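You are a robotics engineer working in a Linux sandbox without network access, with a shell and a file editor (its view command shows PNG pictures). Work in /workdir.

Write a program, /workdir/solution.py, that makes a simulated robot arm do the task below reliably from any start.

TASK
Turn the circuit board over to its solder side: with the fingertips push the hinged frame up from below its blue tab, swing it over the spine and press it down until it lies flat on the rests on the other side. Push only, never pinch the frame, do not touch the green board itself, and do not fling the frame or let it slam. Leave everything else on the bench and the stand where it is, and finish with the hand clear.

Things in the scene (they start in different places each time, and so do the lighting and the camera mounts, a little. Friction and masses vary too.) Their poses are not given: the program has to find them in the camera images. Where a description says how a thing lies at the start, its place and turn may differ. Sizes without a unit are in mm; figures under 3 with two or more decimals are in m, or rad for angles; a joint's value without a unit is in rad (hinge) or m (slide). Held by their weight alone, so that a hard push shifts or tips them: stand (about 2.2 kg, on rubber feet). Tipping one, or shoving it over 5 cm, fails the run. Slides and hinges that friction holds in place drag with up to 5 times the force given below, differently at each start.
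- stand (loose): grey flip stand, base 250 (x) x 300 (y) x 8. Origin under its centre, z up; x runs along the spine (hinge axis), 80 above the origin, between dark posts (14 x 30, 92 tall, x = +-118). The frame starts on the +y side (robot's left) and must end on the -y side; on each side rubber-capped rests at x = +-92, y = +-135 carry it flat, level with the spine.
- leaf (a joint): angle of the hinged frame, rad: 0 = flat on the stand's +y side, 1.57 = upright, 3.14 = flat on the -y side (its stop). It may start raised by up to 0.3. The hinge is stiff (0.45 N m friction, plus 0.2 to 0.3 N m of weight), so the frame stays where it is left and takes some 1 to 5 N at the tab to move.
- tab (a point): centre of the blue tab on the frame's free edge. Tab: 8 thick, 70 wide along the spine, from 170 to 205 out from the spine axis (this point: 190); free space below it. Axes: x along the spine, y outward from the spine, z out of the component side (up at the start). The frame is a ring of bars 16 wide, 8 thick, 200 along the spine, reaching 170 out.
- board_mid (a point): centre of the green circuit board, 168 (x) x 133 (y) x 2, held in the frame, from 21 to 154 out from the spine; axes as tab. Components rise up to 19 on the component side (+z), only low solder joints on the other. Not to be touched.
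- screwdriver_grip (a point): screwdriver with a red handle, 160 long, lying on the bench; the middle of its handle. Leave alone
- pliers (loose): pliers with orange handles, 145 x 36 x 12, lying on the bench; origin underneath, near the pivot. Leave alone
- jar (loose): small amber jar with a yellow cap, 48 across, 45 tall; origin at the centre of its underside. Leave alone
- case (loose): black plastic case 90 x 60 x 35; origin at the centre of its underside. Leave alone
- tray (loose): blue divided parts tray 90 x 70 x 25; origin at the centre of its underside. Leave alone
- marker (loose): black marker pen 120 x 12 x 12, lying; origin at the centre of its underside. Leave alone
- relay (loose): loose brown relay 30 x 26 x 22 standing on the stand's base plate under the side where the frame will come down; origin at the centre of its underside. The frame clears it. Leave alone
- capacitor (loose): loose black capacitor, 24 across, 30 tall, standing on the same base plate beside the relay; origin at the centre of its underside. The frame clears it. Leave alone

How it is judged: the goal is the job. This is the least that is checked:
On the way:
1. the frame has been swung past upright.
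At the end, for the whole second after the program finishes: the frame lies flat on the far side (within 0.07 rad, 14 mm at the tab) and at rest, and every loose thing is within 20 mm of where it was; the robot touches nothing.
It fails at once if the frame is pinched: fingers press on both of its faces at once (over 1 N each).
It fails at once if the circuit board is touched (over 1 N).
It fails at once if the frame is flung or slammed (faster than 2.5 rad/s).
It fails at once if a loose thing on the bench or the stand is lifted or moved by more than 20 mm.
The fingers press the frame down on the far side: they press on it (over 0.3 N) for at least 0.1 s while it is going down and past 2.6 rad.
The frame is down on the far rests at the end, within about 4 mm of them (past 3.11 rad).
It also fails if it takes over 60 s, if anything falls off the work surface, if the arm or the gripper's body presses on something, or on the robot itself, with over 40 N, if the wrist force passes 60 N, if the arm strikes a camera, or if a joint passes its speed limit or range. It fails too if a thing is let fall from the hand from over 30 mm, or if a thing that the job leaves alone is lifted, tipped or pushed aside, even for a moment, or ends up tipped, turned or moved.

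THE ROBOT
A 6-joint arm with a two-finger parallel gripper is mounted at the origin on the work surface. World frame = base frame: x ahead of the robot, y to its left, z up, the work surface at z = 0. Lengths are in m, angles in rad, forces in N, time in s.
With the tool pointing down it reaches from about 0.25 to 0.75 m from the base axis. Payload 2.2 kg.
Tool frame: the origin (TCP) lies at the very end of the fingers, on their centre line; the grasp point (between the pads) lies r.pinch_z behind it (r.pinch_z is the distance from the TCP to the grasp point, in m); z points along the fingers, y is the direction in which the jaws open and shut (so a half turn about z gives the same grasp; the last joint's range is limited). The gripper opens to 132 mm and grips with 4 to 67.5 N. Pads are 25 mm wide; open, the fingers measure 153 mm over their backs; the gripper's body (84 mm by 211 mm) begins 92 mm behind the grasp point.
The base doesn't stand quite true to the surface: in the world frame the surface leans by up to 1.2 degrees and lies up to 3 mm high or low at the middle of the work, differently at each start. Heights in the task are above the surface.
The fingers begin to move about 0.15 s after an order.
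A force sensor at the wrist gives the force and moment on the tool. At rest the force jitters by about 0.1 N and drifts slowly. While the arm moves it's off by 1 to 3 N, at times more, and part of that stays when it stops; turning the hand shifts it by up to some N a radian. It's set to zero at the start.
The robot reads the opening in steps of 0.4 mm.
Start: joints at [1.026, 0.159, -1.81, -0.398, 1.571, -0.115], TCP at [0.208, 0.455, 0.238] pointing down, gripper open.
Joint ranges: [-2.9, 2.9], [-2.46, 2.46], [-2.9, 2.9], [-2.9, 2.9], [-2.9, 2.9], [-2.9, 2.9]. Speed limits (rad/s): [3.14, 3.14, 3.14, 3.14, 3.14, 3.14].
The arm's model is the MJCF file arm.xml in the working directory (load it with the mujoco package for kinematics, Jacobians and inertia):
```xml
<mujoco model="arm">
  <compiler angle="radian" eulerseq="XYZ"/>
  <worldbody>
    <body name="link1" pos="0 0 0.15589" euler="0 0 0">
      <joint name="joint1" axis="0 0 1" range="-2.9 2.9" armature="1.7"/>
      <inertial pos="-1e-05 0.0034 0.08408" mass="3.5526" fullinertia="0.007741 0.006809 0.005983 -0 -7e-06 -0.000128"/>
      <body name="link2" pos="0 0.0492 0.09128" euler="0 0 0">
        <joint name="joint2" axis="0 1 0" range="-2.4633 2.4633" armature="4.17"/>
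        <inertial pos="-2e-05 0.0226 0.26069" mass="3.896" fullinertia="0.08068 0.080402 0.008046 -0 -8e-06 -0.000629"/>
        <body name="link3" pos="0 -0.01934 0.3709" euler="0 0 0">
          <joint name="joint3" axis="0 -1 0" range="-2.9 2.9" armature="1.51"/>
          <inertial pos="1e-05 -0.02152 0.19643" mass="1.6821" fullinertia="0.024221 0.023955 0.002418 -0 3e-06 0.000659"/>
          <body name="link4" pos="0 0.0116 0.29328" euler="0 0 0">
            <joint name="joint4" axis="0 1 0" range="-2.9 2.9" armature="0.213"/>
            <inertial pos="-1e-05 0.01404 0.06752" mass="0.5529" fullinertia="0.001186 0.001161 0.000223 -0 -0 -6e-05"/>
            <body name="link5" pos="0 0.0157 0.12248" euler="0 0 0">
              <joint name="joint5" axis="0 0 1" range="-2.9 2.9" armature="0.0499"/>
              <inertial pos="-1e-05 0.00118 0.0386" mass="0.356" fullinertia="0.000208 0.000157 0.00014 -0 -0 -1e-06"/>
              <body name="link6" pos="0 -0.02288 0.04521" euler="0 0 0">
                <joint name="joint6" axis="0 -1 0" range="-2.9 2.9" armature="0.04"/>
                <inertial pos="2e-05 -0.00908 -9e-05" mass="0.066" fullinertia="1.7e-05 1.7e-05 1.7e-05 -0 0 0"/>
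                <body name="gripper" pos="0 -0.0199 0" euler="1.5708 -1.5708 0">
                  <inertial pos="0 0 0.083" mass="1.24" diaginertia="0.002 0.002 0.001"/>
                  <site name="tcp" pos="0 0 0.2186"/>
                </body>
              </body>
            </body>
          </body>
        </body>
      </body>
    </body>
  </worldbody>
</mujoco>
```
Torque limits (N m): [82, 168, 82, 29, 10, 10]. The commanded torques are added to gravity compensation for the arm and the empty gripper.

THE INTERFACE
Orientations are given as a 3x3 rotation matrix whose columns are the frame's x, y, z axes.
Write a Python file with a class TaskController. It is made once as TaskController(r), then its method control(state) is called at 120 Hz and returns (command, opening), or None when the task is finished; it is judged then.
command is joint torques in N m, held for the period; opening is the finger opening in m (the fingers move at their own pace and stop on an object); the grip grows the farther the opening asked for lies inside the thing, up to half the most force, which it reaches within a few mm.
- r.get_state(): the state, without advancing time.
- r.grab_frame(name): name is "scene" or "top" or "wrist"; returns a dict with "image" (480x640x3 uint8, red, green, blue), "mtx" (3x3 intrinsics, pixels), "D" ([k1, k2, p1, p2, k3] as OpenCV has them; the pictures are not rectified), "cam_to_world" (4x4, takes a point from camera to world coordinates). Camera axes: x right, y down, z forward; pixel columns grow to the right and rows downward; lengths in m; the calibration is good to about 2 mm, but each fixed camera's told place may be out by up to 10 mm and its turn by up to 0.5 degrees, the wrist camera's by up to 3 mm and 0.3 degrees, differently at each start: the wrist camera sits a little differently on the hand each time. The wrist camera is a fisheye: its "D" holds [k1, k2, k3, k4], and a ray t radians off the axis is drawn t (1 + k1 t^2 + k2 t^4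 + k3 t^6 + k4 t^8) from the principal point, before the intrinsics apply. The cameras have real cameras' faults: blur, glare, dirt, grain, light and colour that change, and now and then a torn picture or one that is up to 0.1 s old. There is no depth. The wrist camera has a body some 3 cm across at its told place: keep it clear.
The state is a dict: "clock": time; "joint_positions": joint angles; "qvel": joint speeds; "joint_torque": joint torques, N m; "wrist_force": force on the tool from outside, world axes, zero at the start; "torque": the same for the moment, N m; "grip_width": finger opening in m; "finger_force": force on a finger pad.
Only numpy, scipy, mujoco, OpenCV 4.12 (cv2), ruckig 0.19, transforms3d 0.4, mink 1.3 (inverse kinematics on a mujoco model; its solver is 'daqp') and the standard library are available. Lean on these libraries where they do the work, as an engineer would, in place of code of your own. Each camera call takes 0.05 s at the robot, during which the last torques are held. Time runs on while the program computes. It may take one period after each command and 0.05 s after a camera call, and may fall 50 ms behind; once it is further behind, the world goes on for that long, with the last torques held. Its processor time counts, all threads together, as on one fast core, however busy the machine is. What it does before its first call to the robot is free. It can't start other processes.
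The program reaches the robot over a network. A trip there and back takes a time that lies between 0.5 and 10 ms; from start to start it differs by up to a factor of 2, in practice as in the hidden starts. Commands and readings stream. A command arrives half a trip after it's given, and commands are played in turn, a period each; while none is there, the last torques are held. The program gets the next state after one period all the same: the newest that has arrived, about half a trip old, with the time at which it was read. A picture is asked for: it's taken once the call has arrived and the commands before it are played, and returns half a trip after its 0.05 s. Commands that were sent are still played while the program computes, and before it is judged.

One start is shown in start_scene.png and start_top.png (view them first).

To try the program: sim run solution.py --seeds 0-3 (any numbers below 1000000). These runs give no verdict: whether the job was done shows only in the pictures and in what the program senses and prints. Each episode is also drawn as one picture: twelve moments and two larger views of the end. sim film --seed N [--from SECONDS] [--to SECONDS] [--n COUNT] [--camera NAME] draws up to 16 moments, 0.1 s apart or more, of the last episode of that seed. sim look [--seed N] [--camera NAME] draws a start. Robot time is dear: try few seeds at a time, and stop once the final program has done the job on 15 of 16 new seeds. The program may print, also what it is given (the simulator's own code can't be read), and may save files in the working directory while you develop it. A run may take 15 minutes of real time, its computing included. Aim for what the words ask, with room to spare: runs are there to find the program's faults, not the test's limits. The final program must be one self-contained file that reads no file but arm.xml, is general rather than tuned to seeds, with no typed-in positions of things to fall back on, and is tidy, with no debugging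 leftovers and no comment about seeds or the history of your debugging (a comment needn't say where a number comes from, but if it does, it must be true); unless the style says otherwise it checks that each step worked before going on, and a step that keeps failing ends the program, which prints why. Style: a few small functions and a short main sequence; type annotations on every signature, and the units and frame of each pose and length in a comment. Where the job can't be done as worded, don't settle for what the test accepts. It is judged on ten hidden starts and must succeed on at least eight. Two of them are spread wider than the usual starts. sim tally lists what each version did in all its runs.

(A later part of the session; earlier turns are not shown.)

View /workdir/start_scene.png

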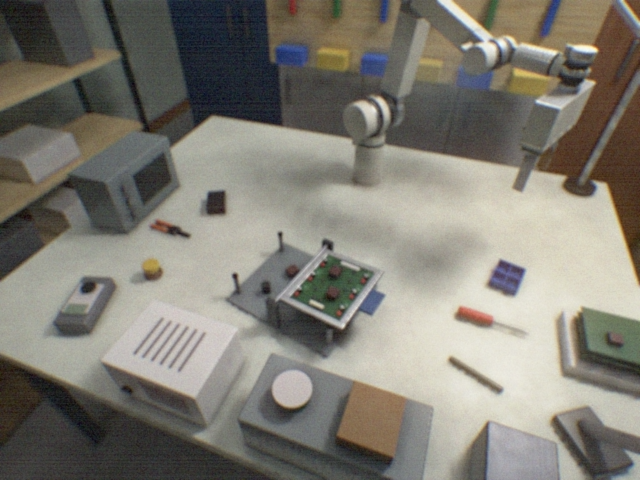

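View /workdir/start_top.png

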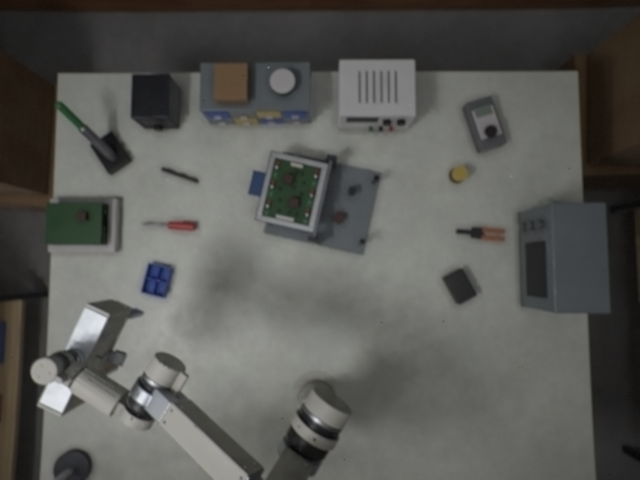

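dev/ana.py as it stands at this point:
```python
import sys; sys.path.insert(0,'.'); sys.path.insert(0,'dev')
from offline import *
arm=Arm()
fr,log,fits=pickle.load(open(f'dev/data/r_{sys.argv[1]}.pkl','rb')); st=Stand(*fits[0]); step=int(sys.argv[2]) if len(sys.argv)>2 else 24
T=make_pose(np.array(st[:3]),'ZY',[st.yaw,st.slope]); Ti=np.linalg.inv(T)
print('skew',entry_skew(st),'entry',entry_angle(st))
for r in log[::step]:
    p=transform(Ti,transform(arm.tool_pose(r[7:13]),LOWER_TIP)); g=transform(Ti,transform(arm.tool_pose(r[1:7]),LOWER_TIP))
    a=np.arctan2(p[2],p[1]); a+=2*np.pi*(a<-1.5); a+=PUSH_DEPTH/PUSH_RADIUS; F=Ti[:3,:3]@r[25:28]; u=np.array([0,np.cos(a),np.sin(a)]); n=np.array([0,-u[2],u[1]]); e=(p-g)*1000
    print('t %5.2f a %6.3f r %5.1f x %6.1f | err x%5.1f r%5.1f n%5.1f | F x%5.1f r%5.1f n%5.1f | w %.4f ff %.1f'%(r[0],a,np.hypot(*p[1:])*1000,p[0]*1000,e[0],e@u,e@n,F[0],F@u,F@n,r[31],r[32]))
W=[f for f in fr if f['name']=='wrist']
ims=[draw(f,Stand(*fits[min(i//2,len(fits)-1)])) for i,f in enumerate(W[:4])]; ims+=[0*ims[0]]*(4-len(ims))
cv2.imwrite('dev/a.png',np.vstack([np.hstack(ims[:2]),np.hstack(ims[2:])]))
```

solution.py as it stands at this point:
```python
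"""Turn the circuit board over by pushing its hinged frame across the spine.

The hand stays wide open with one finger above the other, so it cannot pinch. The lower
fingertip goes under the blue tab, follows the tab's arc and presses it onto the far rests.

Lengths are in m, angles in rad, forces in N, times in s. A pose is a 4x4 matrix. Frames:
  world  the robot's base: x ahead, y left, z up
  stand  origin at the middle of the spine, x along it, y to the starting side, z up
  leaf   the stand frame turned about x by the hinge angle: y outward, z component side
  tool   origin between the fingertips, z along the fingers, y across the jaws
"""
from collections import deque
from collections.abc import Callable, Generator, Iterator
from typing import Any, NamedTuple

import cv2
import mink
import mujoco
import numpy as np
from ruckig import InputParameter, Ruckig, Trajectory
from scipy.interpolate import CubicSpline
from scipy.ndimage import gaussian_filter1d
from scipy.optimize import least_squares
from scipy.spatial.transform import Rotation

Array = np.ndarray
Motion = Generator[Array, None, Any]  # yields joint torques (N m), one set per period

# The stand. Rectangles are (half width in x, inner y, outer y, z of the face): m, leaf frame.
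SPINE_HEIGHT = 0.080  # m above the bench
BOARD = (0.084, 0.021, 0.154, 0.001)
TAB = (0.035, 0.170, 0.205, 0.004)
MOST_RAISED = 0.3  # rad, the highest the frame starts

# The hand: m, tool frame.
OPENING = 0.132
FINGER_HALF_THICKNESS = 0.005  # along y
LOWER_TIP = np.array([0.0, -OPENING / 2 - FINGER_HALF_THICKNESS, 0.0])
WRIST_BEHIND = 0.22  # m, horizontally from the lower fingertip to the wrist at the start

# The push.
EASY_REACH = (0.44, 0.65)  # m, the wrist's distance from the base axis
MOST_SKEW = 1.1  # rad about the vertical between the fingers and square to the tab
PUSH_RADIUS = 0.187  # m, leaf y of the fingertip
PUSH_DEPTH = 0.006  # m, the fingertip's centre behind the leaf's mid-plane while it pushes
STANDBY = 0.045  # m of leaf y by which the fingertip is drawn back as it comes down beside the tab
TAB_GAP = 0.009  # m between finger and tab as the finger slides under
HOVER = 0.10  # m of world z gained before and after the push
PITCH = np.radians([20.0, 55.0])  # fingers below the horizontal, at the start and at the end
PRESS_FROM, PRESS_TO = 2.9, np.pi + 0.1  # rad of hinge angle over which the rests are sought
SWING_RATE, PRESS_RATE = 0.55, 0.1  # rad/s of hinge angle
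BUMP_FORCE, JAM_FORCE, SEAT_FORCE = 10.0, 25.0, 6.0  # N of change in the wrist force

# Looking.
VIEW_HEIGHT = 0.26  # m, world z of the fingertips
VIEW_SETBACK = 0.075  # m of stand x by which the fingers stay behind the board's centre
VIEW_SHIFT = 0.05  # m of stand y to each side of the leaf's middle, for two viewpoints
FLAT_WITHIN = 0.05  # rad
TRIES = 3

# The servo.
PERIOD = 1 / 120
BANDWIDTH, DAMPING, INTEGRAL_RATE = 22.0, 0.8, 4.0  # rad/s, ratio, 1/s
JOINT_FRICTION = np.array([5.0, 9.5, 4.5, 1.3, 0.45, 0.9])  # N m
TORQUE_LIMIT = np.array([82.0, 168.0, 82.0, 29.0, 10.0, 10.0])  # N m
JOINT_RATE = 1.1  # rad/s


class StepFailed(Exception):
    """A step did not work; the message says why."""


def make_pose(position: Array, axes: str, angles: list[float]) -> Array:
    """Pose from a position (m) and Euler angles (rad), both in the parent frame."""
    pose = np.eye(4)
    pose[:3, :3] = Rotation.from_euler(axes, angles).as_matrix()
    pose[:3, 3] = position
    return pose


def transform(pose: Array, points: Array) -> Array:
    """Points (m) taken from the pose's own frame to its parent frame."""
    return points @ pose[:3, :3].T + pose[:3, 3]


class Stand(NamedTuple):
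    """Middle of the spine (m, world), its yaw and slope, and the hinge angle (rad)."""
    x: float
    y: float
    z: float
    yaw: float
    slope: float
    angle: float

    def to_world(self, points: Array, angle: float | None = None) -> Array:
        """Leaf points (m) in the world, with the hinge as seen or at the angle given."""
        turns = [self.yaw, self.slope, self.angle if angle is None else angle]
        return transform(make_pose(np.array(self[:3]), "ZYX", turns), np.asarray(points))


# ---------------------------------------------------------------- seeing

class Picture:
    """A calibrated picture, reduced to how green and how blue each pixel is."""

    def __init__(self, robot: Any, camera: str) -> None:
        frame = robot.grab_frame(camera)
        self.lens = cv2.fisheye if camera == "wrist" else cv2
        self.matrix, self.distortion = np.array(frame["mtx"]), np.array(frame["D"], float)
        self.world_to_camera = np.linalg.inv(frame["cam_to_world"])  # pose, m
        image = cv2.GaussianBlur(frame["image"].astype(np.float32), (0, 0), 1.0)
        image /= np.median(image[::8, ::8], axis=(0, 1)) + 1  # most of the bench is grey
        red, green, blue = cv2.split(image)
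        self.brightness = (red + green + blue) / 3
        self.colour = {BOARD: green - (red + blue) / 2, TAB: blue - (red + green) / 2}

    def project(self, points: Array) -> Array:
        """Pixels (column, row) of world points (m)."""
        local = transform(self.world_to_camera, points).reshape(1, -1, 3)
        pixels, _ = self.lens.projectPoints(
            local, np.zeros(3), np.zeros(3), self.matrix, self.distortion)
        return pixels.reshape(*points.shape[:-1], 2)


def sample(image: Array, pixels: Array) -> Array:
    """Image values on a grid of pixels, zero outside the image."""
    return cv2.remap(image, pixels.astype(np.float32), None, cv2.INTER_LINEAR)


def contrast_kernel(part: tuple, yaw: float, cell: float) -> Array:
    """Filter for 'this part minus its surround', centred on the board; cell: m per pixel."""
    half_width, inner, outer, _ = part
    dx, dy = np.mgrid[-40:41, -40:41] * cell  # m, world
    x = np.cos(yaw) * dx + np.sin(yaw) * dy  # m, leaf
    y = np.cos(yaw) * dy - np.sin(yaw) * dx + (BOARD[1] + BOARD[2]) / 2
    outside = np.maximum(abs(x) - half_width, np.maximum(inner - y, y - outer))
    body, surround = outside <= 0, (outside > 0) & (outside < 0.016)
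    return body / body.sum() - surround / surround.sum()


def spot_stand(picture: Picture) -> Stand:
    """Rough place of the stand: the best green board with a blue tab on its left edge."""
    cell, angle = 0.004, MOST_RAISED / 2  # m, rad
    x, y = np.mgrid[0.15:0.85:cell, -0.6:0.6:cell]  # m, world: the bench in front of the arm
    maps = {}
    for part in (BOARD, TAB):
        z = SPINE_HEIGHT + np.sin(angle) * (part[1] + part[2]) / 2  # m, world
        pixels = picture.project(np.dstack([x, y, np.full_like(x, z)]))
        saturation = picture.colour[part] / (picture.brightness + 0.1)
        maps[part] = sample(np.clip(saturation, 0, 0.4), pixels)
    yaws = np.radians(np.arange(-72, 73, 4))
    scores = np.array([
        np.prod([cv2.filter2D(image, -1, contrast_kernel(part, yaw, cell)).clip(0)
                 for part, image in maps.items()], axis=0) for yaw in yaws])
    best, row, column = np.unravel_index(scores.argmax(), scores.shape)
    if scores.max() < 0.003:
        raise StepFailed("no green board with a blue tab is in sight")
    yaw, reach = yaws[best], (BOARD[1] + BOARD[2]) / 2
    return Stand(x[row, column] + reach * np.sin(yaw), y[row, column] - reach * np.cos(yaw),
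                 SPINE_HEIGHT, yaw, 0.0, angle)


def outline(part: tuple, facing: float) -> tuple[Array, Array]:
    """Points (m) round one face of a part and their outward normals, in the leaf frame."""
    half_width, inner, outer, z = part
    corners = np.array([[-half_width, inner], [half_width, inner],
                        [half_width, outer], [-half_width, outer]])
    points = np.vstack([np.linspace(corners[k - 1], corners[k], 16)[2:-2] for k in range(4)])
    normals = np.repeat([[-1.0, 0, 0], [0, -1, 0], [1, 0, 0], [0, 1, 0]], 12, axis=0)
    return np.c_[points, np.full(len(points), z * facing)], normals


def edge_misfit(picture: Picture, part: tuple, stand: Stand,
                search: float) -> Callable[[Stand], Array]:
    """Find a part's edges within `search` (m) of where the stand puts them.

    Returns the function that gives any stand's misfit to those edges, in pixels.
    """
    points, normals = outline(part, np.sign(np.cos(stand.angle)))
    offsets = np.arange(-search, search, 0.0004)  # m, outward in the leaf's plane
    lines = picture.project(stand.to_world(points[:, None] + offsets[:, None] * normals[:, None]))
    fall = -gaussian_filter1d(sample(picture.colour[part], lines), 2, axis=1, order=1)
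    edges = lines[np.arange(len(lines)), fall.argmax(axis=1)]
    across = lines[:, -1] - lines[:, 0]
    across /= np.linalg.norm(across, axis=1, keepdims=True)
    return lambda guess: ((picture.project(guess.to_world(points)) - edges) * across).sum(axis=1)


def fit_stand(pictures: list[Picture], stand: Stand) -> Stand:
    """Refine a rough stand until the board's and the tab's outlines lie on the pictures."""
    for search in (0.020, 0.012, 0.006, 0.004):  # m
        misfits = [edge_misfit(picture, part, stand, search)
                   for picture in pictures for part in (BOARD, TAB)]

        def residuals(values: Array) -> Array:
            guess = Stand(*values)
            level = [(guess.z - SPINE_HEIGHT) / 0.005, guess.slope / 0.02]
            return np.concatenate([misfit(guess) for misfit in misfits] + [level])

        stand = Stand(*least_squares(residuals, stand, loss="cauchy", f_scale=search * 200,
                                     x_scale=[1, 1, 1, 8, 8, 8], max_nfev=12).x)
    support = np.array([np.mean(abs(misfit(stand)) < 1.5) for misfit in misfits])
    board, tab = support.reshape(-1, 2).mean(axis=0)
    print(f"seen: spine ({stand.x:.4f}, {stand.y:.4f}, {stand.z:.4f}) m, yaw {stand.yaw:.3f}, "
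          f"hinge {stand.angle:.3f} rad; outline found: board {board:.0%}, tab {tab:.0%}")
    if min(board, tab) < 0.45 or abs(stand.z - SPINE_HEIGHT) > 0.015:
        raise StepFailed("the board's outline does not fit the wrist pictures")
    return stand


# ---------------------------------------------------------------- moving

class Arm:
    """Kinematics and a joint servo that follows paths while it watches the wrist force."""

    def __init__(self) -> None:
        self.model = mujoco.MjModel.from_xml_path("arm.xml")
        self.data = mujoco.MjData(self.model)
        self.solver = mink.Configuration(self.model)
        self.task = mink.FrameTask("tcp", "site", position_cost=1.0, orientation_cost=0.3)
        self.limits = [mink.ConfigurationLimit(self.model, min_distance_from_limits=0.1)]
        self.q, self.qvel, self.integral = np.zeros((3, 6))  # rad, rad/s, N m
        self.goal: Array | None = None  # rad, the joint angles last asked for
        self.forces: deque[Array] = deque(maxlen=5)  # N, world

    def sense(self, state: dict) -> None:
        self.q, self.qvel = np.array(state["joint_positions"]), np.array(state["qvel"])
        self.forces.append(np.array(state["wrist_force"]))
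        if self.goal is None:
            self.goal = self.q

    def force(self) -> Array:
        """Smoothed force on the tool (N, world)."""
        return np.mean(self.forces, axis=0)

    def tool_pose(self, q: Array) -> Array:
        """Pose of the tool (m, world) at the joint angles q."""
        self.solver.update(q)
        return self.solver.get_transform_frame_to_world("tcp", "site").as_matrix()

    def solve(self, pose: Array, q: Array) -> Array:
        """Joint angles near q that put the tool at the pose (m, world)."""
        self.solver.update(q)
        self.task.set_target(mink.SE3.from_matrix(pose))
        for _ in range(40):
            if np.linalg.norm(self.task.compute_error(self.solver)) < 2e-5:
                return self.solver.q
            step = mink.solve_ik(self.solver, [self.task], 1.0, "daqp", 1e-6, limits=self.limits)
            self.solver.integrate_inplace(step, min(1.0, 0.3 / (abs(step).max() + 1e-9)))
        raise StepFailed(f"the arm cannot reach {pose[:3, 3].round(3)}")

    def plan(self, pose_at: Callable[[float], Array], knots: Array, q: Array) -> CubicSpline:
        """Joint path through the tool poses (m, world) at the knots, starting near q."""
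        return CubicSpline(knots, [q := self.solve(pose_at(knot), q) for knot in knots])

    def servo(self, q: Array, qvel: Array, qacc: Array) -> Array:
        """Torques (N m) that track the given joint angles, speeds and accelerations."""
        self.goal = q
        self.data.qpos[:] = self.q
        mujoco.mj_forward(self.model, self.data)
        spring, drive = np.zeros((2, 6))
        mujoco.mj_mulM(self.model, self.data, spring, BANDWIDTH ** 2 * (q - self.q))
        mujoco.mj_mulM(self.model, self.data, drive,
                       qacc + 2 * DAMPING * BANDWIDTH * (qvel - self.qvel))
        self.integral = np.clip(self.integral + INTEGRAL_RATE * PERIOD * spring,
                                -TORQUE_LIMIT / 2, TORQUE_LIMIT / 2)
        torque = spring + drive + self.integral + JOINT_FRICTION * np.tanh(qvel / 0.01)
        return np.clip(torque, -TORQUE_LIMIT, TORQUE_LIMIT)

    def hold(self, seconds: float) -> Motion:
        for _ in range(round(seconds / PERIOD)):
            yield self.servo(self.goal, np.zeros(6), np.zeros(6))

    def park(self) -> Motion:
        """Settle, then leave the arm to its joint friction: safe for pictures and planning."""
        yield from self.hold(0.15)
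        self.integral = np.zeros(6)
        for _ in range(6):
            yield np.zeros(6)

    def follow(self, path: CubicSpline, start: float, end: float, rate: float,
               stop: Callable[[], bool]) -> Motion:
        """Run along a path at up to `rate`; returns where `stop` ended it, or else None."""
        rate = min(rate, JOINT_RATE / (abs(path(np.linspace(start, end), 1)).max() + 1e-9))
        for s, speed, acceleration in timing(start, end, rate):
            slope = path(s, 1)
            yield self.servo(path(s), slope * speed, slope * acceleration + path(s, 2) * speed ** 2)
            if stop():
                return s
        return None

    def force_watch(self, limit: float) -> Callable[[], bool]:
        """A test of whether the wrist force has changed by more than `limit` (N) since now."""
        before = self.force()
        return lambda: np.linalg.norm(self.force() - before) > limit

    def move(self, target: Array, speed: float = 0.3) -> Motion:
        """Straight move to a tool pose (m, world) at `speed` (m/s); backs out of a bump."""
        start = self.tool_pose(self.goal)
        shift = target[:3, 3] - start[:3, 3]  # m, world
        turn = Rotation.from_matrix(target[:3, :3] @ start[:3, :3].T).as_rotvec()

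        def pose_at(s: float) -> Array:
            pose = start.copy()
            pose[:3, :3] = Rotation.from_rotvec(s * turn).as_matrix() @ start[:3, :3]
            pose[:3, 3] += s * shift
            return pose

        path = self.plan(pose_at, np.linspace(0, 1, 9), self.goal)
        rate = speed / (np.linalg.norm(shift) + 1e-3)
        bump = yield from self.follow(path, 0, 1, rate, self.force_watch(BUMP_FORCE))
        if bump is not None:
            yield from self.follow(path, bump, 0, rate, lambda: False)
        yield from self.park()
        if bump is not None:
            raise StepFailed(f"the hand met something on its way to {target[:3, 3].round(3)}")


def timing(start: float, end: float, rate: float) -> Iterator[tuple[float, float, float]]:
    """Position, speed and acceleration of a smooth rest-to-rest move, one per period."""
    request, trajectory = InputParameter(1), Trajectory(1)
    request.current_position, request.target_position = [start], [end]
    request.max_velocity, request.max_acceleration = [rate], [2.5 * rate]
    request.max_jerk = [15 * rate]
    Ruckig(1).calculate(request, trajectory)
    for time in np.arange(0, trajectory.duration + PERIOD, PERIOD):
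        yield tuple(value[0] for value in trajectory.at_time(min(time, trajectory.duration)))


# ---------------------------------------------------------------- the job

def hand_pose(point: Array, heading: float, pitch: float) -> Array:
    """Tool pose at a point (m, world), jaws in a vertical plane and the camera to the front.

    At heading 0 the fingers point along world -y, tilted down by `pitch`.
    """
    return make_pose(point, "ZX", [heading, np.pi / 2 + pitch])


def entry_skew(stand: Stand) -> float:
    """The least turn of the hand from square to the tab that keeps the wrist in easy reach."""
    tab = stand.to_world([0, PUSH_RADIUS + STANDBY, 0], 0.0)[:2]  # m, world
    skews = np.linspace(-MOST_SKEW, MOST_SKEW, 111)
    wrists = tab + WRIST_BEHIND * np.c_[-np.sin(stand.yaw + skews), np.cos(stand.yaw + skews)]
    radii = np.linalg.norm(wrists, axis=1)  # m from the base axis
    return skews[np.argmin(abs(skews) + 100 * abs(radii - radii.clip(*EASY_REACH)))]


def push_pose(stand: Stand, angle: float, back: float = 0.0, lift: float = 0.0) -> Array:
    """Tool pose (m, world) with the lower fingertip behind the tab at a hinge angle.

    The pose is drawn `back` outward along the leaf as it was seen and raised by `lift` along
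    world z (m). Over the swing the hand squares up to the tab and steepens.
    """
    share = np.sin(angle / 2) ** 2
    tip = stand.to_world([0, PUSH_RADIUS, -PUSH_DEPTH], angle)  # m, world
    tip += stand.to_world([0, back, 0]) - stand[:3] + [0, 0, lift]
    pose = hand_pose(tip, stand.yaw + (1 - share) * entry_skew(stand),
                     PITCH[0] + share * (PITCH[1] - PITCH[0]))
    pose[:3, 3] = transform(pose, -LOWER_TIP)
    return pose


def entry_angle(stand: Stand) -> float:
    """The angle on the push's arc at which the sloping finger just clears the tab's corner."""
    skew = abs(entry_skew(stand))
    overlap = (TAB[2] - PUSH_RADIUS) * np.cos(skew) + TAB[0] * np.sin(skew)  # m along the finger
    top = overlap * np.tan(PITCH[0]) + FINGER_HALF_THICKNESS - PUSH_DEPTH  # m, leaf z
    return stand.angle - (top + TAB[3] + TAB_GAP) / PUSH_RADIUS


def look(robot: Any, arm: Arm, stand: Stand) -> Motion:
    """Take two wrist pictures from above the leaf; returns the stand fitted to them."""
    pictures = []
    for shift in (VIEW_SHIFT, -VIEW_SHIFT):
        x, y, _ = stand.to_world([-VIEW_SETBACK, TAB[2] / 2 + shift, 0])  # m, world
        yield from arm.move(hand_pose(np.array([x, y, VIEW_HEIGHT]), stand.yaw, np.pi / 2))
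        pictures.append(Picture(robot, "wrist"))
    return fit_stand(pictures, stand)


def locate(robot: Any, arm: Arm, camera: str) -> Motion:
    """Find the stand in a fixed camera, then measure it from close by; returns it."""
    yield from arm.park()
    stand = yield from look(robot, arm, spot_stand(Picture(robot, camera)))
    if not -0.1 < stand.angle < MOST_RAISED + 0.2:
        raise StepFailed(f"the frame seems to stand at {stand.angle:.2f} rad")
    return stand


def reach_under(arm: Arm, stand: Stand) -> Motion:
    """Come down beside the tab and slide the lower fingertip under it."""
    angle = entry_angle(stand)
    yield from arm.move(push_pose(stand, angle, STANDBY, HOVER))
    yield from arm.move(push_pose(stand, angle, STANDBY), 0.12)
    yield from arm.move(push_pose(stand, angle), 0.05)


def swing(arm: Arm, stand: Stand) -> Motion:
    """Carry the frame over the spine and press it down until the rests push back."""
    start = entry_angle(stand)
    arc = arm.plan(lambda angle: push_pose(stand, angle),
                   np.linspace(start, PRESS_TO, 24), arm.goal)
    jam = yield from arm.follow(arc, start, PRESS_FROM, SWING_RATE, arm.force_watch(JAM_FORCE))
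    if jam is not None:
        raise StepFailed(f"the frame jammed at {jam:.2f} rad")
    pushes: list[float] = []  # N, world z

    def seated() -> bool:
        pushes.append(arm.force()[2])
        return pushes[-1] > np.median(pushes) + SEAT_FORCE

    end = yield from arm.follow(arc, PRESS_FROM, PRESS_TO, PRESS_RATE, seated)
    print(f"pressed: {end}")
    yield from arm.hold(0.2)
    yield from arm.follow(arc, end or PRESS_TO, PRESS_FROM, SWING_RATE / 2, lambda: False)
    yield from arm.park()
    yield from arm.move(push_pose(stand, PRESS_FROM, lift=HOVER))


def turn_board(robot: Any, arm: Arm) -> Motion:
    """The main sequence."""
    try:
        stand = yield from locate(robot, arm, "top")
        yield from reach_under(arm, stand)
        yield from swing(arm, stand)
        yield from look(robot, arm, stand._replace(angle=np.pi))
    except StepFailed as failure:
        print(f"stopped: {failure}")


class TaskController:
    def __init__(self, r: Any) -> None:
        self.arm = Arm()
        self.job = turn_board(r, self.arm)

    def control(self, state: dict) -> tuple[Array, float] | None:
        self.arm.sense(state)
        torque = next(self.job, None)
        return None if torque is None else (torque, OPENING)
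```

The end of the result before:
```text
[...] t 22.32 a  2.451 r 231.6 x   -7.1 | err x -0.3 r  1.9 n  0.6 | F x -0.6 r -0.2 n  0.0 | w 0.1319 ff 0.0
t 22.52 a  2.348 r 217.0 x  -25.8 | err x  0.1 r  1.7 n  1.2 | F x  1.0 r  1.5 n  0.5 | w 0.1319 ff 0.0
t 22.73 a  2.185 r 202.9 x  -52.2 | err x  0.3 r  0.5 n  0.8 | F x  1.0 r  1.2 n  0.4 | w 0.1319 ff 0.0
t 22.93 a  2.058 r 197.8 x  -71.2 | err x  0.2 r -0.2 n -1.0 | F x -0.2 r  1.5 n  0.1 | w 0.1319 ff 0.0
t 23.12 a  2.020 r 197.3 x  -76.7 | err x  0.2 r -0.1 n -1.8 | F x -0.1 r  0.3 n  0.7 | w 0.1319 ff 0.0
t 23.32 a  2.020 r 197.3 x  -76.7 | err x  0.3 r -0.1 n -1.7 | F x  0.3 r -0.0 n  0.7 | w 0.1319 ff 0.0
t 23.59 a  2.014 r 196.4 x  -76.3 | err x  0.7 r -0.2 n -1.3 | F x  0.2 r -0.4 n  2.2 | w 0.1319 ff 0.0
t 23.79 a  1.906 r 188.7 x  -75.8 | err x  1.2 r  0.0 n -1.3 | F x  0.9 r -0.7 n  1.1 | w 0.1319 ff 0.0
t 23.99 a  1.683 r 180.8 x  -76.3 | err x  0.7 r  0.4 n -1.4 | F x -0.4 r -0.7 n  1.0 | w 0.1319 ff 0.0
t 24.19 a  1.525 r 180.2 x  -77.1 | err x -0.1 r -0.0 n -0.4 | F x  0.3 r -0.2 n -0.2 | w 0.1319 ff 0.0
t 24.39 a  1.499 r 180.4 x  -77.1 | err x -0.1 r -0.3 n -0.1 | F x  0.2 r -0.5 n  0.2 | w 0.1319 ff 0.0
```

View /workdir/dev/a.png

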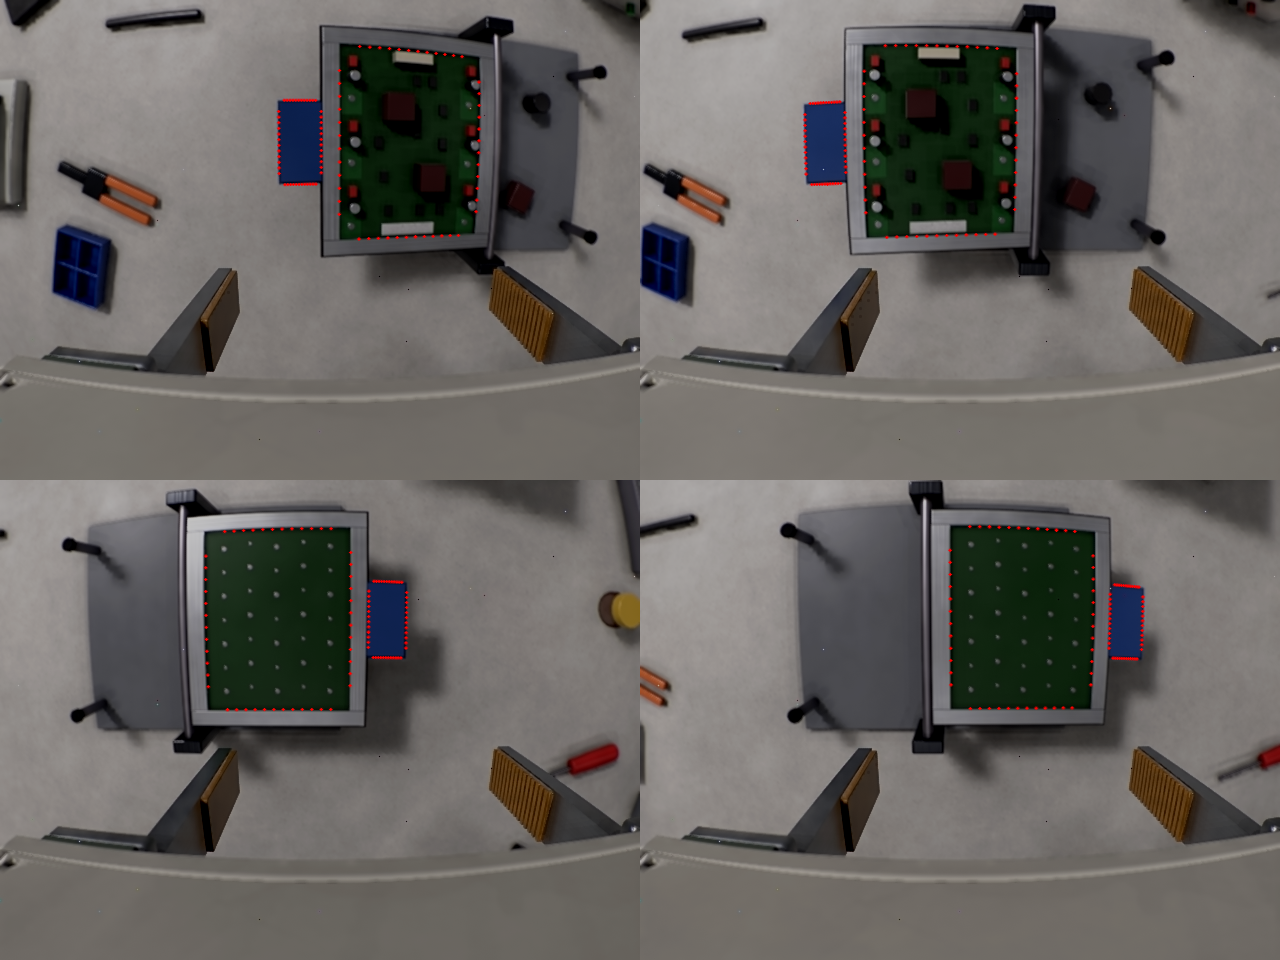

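```bash
cd /workdir; python - <<'E'
s=open('solution.py').read()
def rep(a,b):
    global s
    assert a in s,a
    s=s.replace(a,b)
def between(a,b,new):
    global s
    i=s.index(a); j=s.index(b,i); s=s[:i]+new+s[j:]
between('FINGER_HALF_THICKNESS = ','WRIST_BEHIND','LOWER_TIP = np.array([0.0, -OPENING / 2, 0.0])  # middle of the lower pad\'s front edge\n')
between('PUSH_RADIUS = ','STANDBY =','PUSH_POINT = np.array([0.0, 0.190, -0.004])  # m, leaf frame: under the middle of the tab\n')
rep('PUSH_RADIUS + STANDBY','PUSH_POINT[1] + STANDBY')
rep('[0, PUSH_RADIUS, -PUSH_DEPTH]','PUSH_POINT')
between('    overlap = (TAB[2]','def look(','''    overlap = (TAB[2] - PUSH_POINT[1]) * np.cos(skew) + TAB[0] * np.sin(skew)  # m along the finger
    return stand.angle - (overlap * np.tan(PITCH[0]) + TAB_GAP) / PUSH_POINT[1]


''')
rep('SWING_RATE, PRESS_RATE = 0.55, 0.1  # rad/s of hinge angle\n','''SWING_RATE, PRESS_RATE = 0.4, 0.1  # rad/s of hinge angle
GIVE_RATE = 0.003  # m/s per N of drag along the tab's face
MOST_GIVE = np.array([0.012, 0.006, 0.0])  # m, leaf frame
''')
rep('''        self.forces.append(np.array(state["wrist_force"]))
''','''        self.forces.append(np.array(state["wrist_force"]))
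        self.pad_force = state["finger_force"]
''')
rep('''maxlen=5)  # N, world
''','''maxlen=5)  # N, world
        self.pad_force = 0.0  # N
''')
between('    def follow(','    def move(','''    def joint_shift(self, shift: Array) -> Array:
        """Change of joint angles that moves the tool by a small shift (m, world)."""
        jacobian = np.zeros((6, 6))
        mujoco.mj_jacSite(self.model, self.data, jacobian[:3], jacobian[3:], 0)
        return np.linalg.solve(jacobian, np.r_[shift, 0, 0, 0])

''')
between('        bump = yield from self.follow','# ---------------------------------------------------------------- the job','''        before = self.force()
        for s, *reference in track(path, 0, 1, rate):
            yield self.servo(*reference)
            if np.linalg.norm(self.force() - before) > BUMP_FORCE:
                yield from (self.servo(*reference) for _, *reference in track(path, s, 0, rate))
                raise StepFailed(f"the hand met something on its way to {target[:3, 3].round(3)}")
        yield from self.park()


def track(path: CubicSpline, start: float, end: float,
          rate: float) -> Iterator[tuple[float, Array, Array, Array]]:
    """A smooth rest-to-rest run along a joint path, at up to `rate` of its parameter per s.

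    Gives the parameter and the joint angles, speeds and accelerations, once per period.
    """
    rate = min(rate, JOINT_RATE / (abs(path(np.linspace(start, end), 1)).max() + 1e-9))
    request, timing = InputParameter(1), Trajectory(1)
    request.current_position, request.target_position = [start], [end]
    request.max_velocity, request.max_acceleration = [rate], [2.5 * rate]
    request.max_jerk = [15 * rate]
    Ruckig(1).calculate(request, timing)
    for time in np.arange(0, timing.duration + PERIOD, PERIOD):
        (s,), (speed,), (acceleration,) = timing.at_time(min(time, timing.duration))
        slope = path(s, 1)
        yield s, path(s), slope * speed, slope * acceleration + path(s, 2) * speed ** 2


''')
between('def swing(','def turn_board','''class Push:
    """The fingertip on the tab's arc.

    It gives way to drag along the tab's face, so that the force stays square to the frame:
    drag would add to what the stand has to resist by its weight.
    """

    def __init__(self, arm: Arm, stand: Stand) -> None:
        self.arm, self.stand = arm, stand
        self.angle = entry_angle(stand)  # rad, how far along the arc the fingertip is
        self.arc = arm.plan(lambda angle: push_pose(stand, angle),
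                            np.linspace(self.angle, PRESS_TO, 24), arm.goal)
        self.unloaded = arm.force()  # N, world
        self.give = np.zeros(3)  # m, leaf frame

    def run(self, end: float, rate: float) -> Iterator[tuple[Array, float]]:
        """Advance to a hinge angle; gives the torques (N m) and the push (N) each period."""
        for self.angle, q, qvel, qacc in track(self.arc, self.angle, end, rate):
            axes = self.stand.leaf_pose(self.angle)[:3, :3]
            force = (self.arm.force() - self.unloaded) @ axes  # N, leaf frame
            self.give = np.clip(self.give + GIVE_RATE * PERIOD * force, -MOST_GIVE, MOST_GIVE)
            yield self.arm.servo(q + self.arm.joint_shift(axes @ self.give), qvel, qacc), -force[2]


def swing(arm: Arm, stand: Stand) -> Motion:
    """Carry the frame over the spine and press it down until the rests push back."""
    push = Push(arm, stand)
    for torque, force in push.run(PRESS_FROM, SWING_RATE):
        yield torque
        if force > JAM_FORCE:
            raise StepFailed(f"the frame jammed at {push.angle:.2f} rad")
    forces = []
    for torque, force in push.run(PRESS_TO, PRESS_RATE):
        yield torque
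        forces.append(force)
        if force > np.median(forces) + SEAT_FORCE:
            break
    print(f"pressed: {push.angle:.3f} {np.median(forces):.1f} give {push.give}")
    yield from arm.hold(0.2)
    arm.integral[:] = 0
    pose = arm.tool_pose(arm.goal)
    pose[2, 3] += HOVER
    yield from arm.move(pose, 0.15, 25.0)


''')
rep('speed: float = 0.3) -> Motion','speed: float = 0.3, limit: float = BUMP_FORCE) -> Motion')
rep('before) > BUMP_FORCE','before) > limit')
between('    def to_world(','# ------','''    def leaf_pose(self, angle: float) -> Array:
        """Pose of the leaf frame (m, world) at a hinge angle."""
        return make_pose(np.array(self[:3]), "ZYX", [self.yaw, self.slope, angle])

    def to_world(self, points: Array, angle: float | None = None) -> Array:
        """Leaf points (m) in the world, with the hinge as seen or at the angle given."""
        return transform(self.leaf_pose(self.angle if angle is None else angle), np.asarray(points))


''')
open('solution.py','w').write(s)
E
sed -i 's|a+=PUSH_DEPTH/PUSH_RADIUS|a+=.004/.19|; s|^    print(.t %5.2f|    if len(sys.argv)<4 or r[32]>0: print('"'"'t %5.2f|' dev/ana.py
cat solution.py dev/hook.py > dev/try.py; sim run dev/try.py --seeds 4-7
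```

```text
seed 4: ran (26.63 s, 0.12 s of it while the program computed)
  peaks (forces smoothed over 0.04 s; joint_speed as a share of its limit): {'wrist_N': 14.22, 'joint_speed': 0.34}
  printed:
    seen: spine (0.5573, -0.0772, 0.0757) m, yaw -0.656, hinge 0.139 rad; outline found: board 89%, tab 100%
    pressed: 3.073 5.3 give [ 0.00192857 -0.006       0.        ]
    seen: spine (0.5576, -0.0771, 0.0750) m, yaw -0.653, hinge 3.133 rad; outline found: board 100%, tab 100%
    dev/data/r_5.pkl
seed 5: ran (5.25 s, 0.16 s of it while the program computed)
  peaks (forces smoothed over 0.04 s; joint_speed as a share of its limit): {'wrist_N': 1.04, 'joint_speed': 0.23}
  printed:
    seen: spine (0.5188, -0.0750, 0.0613) m, yaw -0.050, hinge 0.142 rad; outline found: board 56%, tab 96%
    stopped: the board's outline does not fit the wrist pictures
    dev/data/r_2.pkl
seed 6: ran (25.78 s, 0.11 s of it while the program computed)
  peaks (forces smoothed over 0.04 s; joint_speed as a share of its limit): {'wrist_N': 20.74, 'joint_speed': 0.33}
  printed:
    seen: spine (0.4504, -0.0865, 0.0807) m, yaw -0.004, hinge 0.275 rad; outline found: board 88%, tab 64%
    pressed: 3.105 3.5 give [-7.18990649e-05 -3.55747032e-03  0.00000000e+00]
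    seen: spine (0.4524, -0.0863, 0.0775) m, yaw -0.014, hinge 3.135 rad; outline found: board 95%, tab 100%
    dev/data/r_4.pkl
seed 7: ran (24.87 s, 0.16 s of it while the program computed)
  peaks (forces smoothed over 0.04 s; joint_speed as a share of its limit): {'wrist_N': 14.7, 'joint_speed': 0.35}
  printed:
    seen: spine (0.5682, 0.1376, 0.0826) m, yaw 0.063, hinge 0.100 rad; outline found: board 97%, tab 96%
    pressed: 3.118 4.5 give [-0.00055831 -0.006       0.        ]
    seen: spine (0.5676, 0.1363, 0.0838) m, yaw 0.066, hinge 3.174 rad; outline found: board 100%, tab 100%
    dev/data/r_3.pkl
seed 4 drawn, picture: /workdir/pics/film_6_4.png
seed 5 drawn, picture: /workdir/pics/film_6_5.png
seed 6 drawn, picture: /workdir/pics/film_6_6.png
seed 7 drawn, picture: /workdir/pics/film_6_7.png
4 run
```

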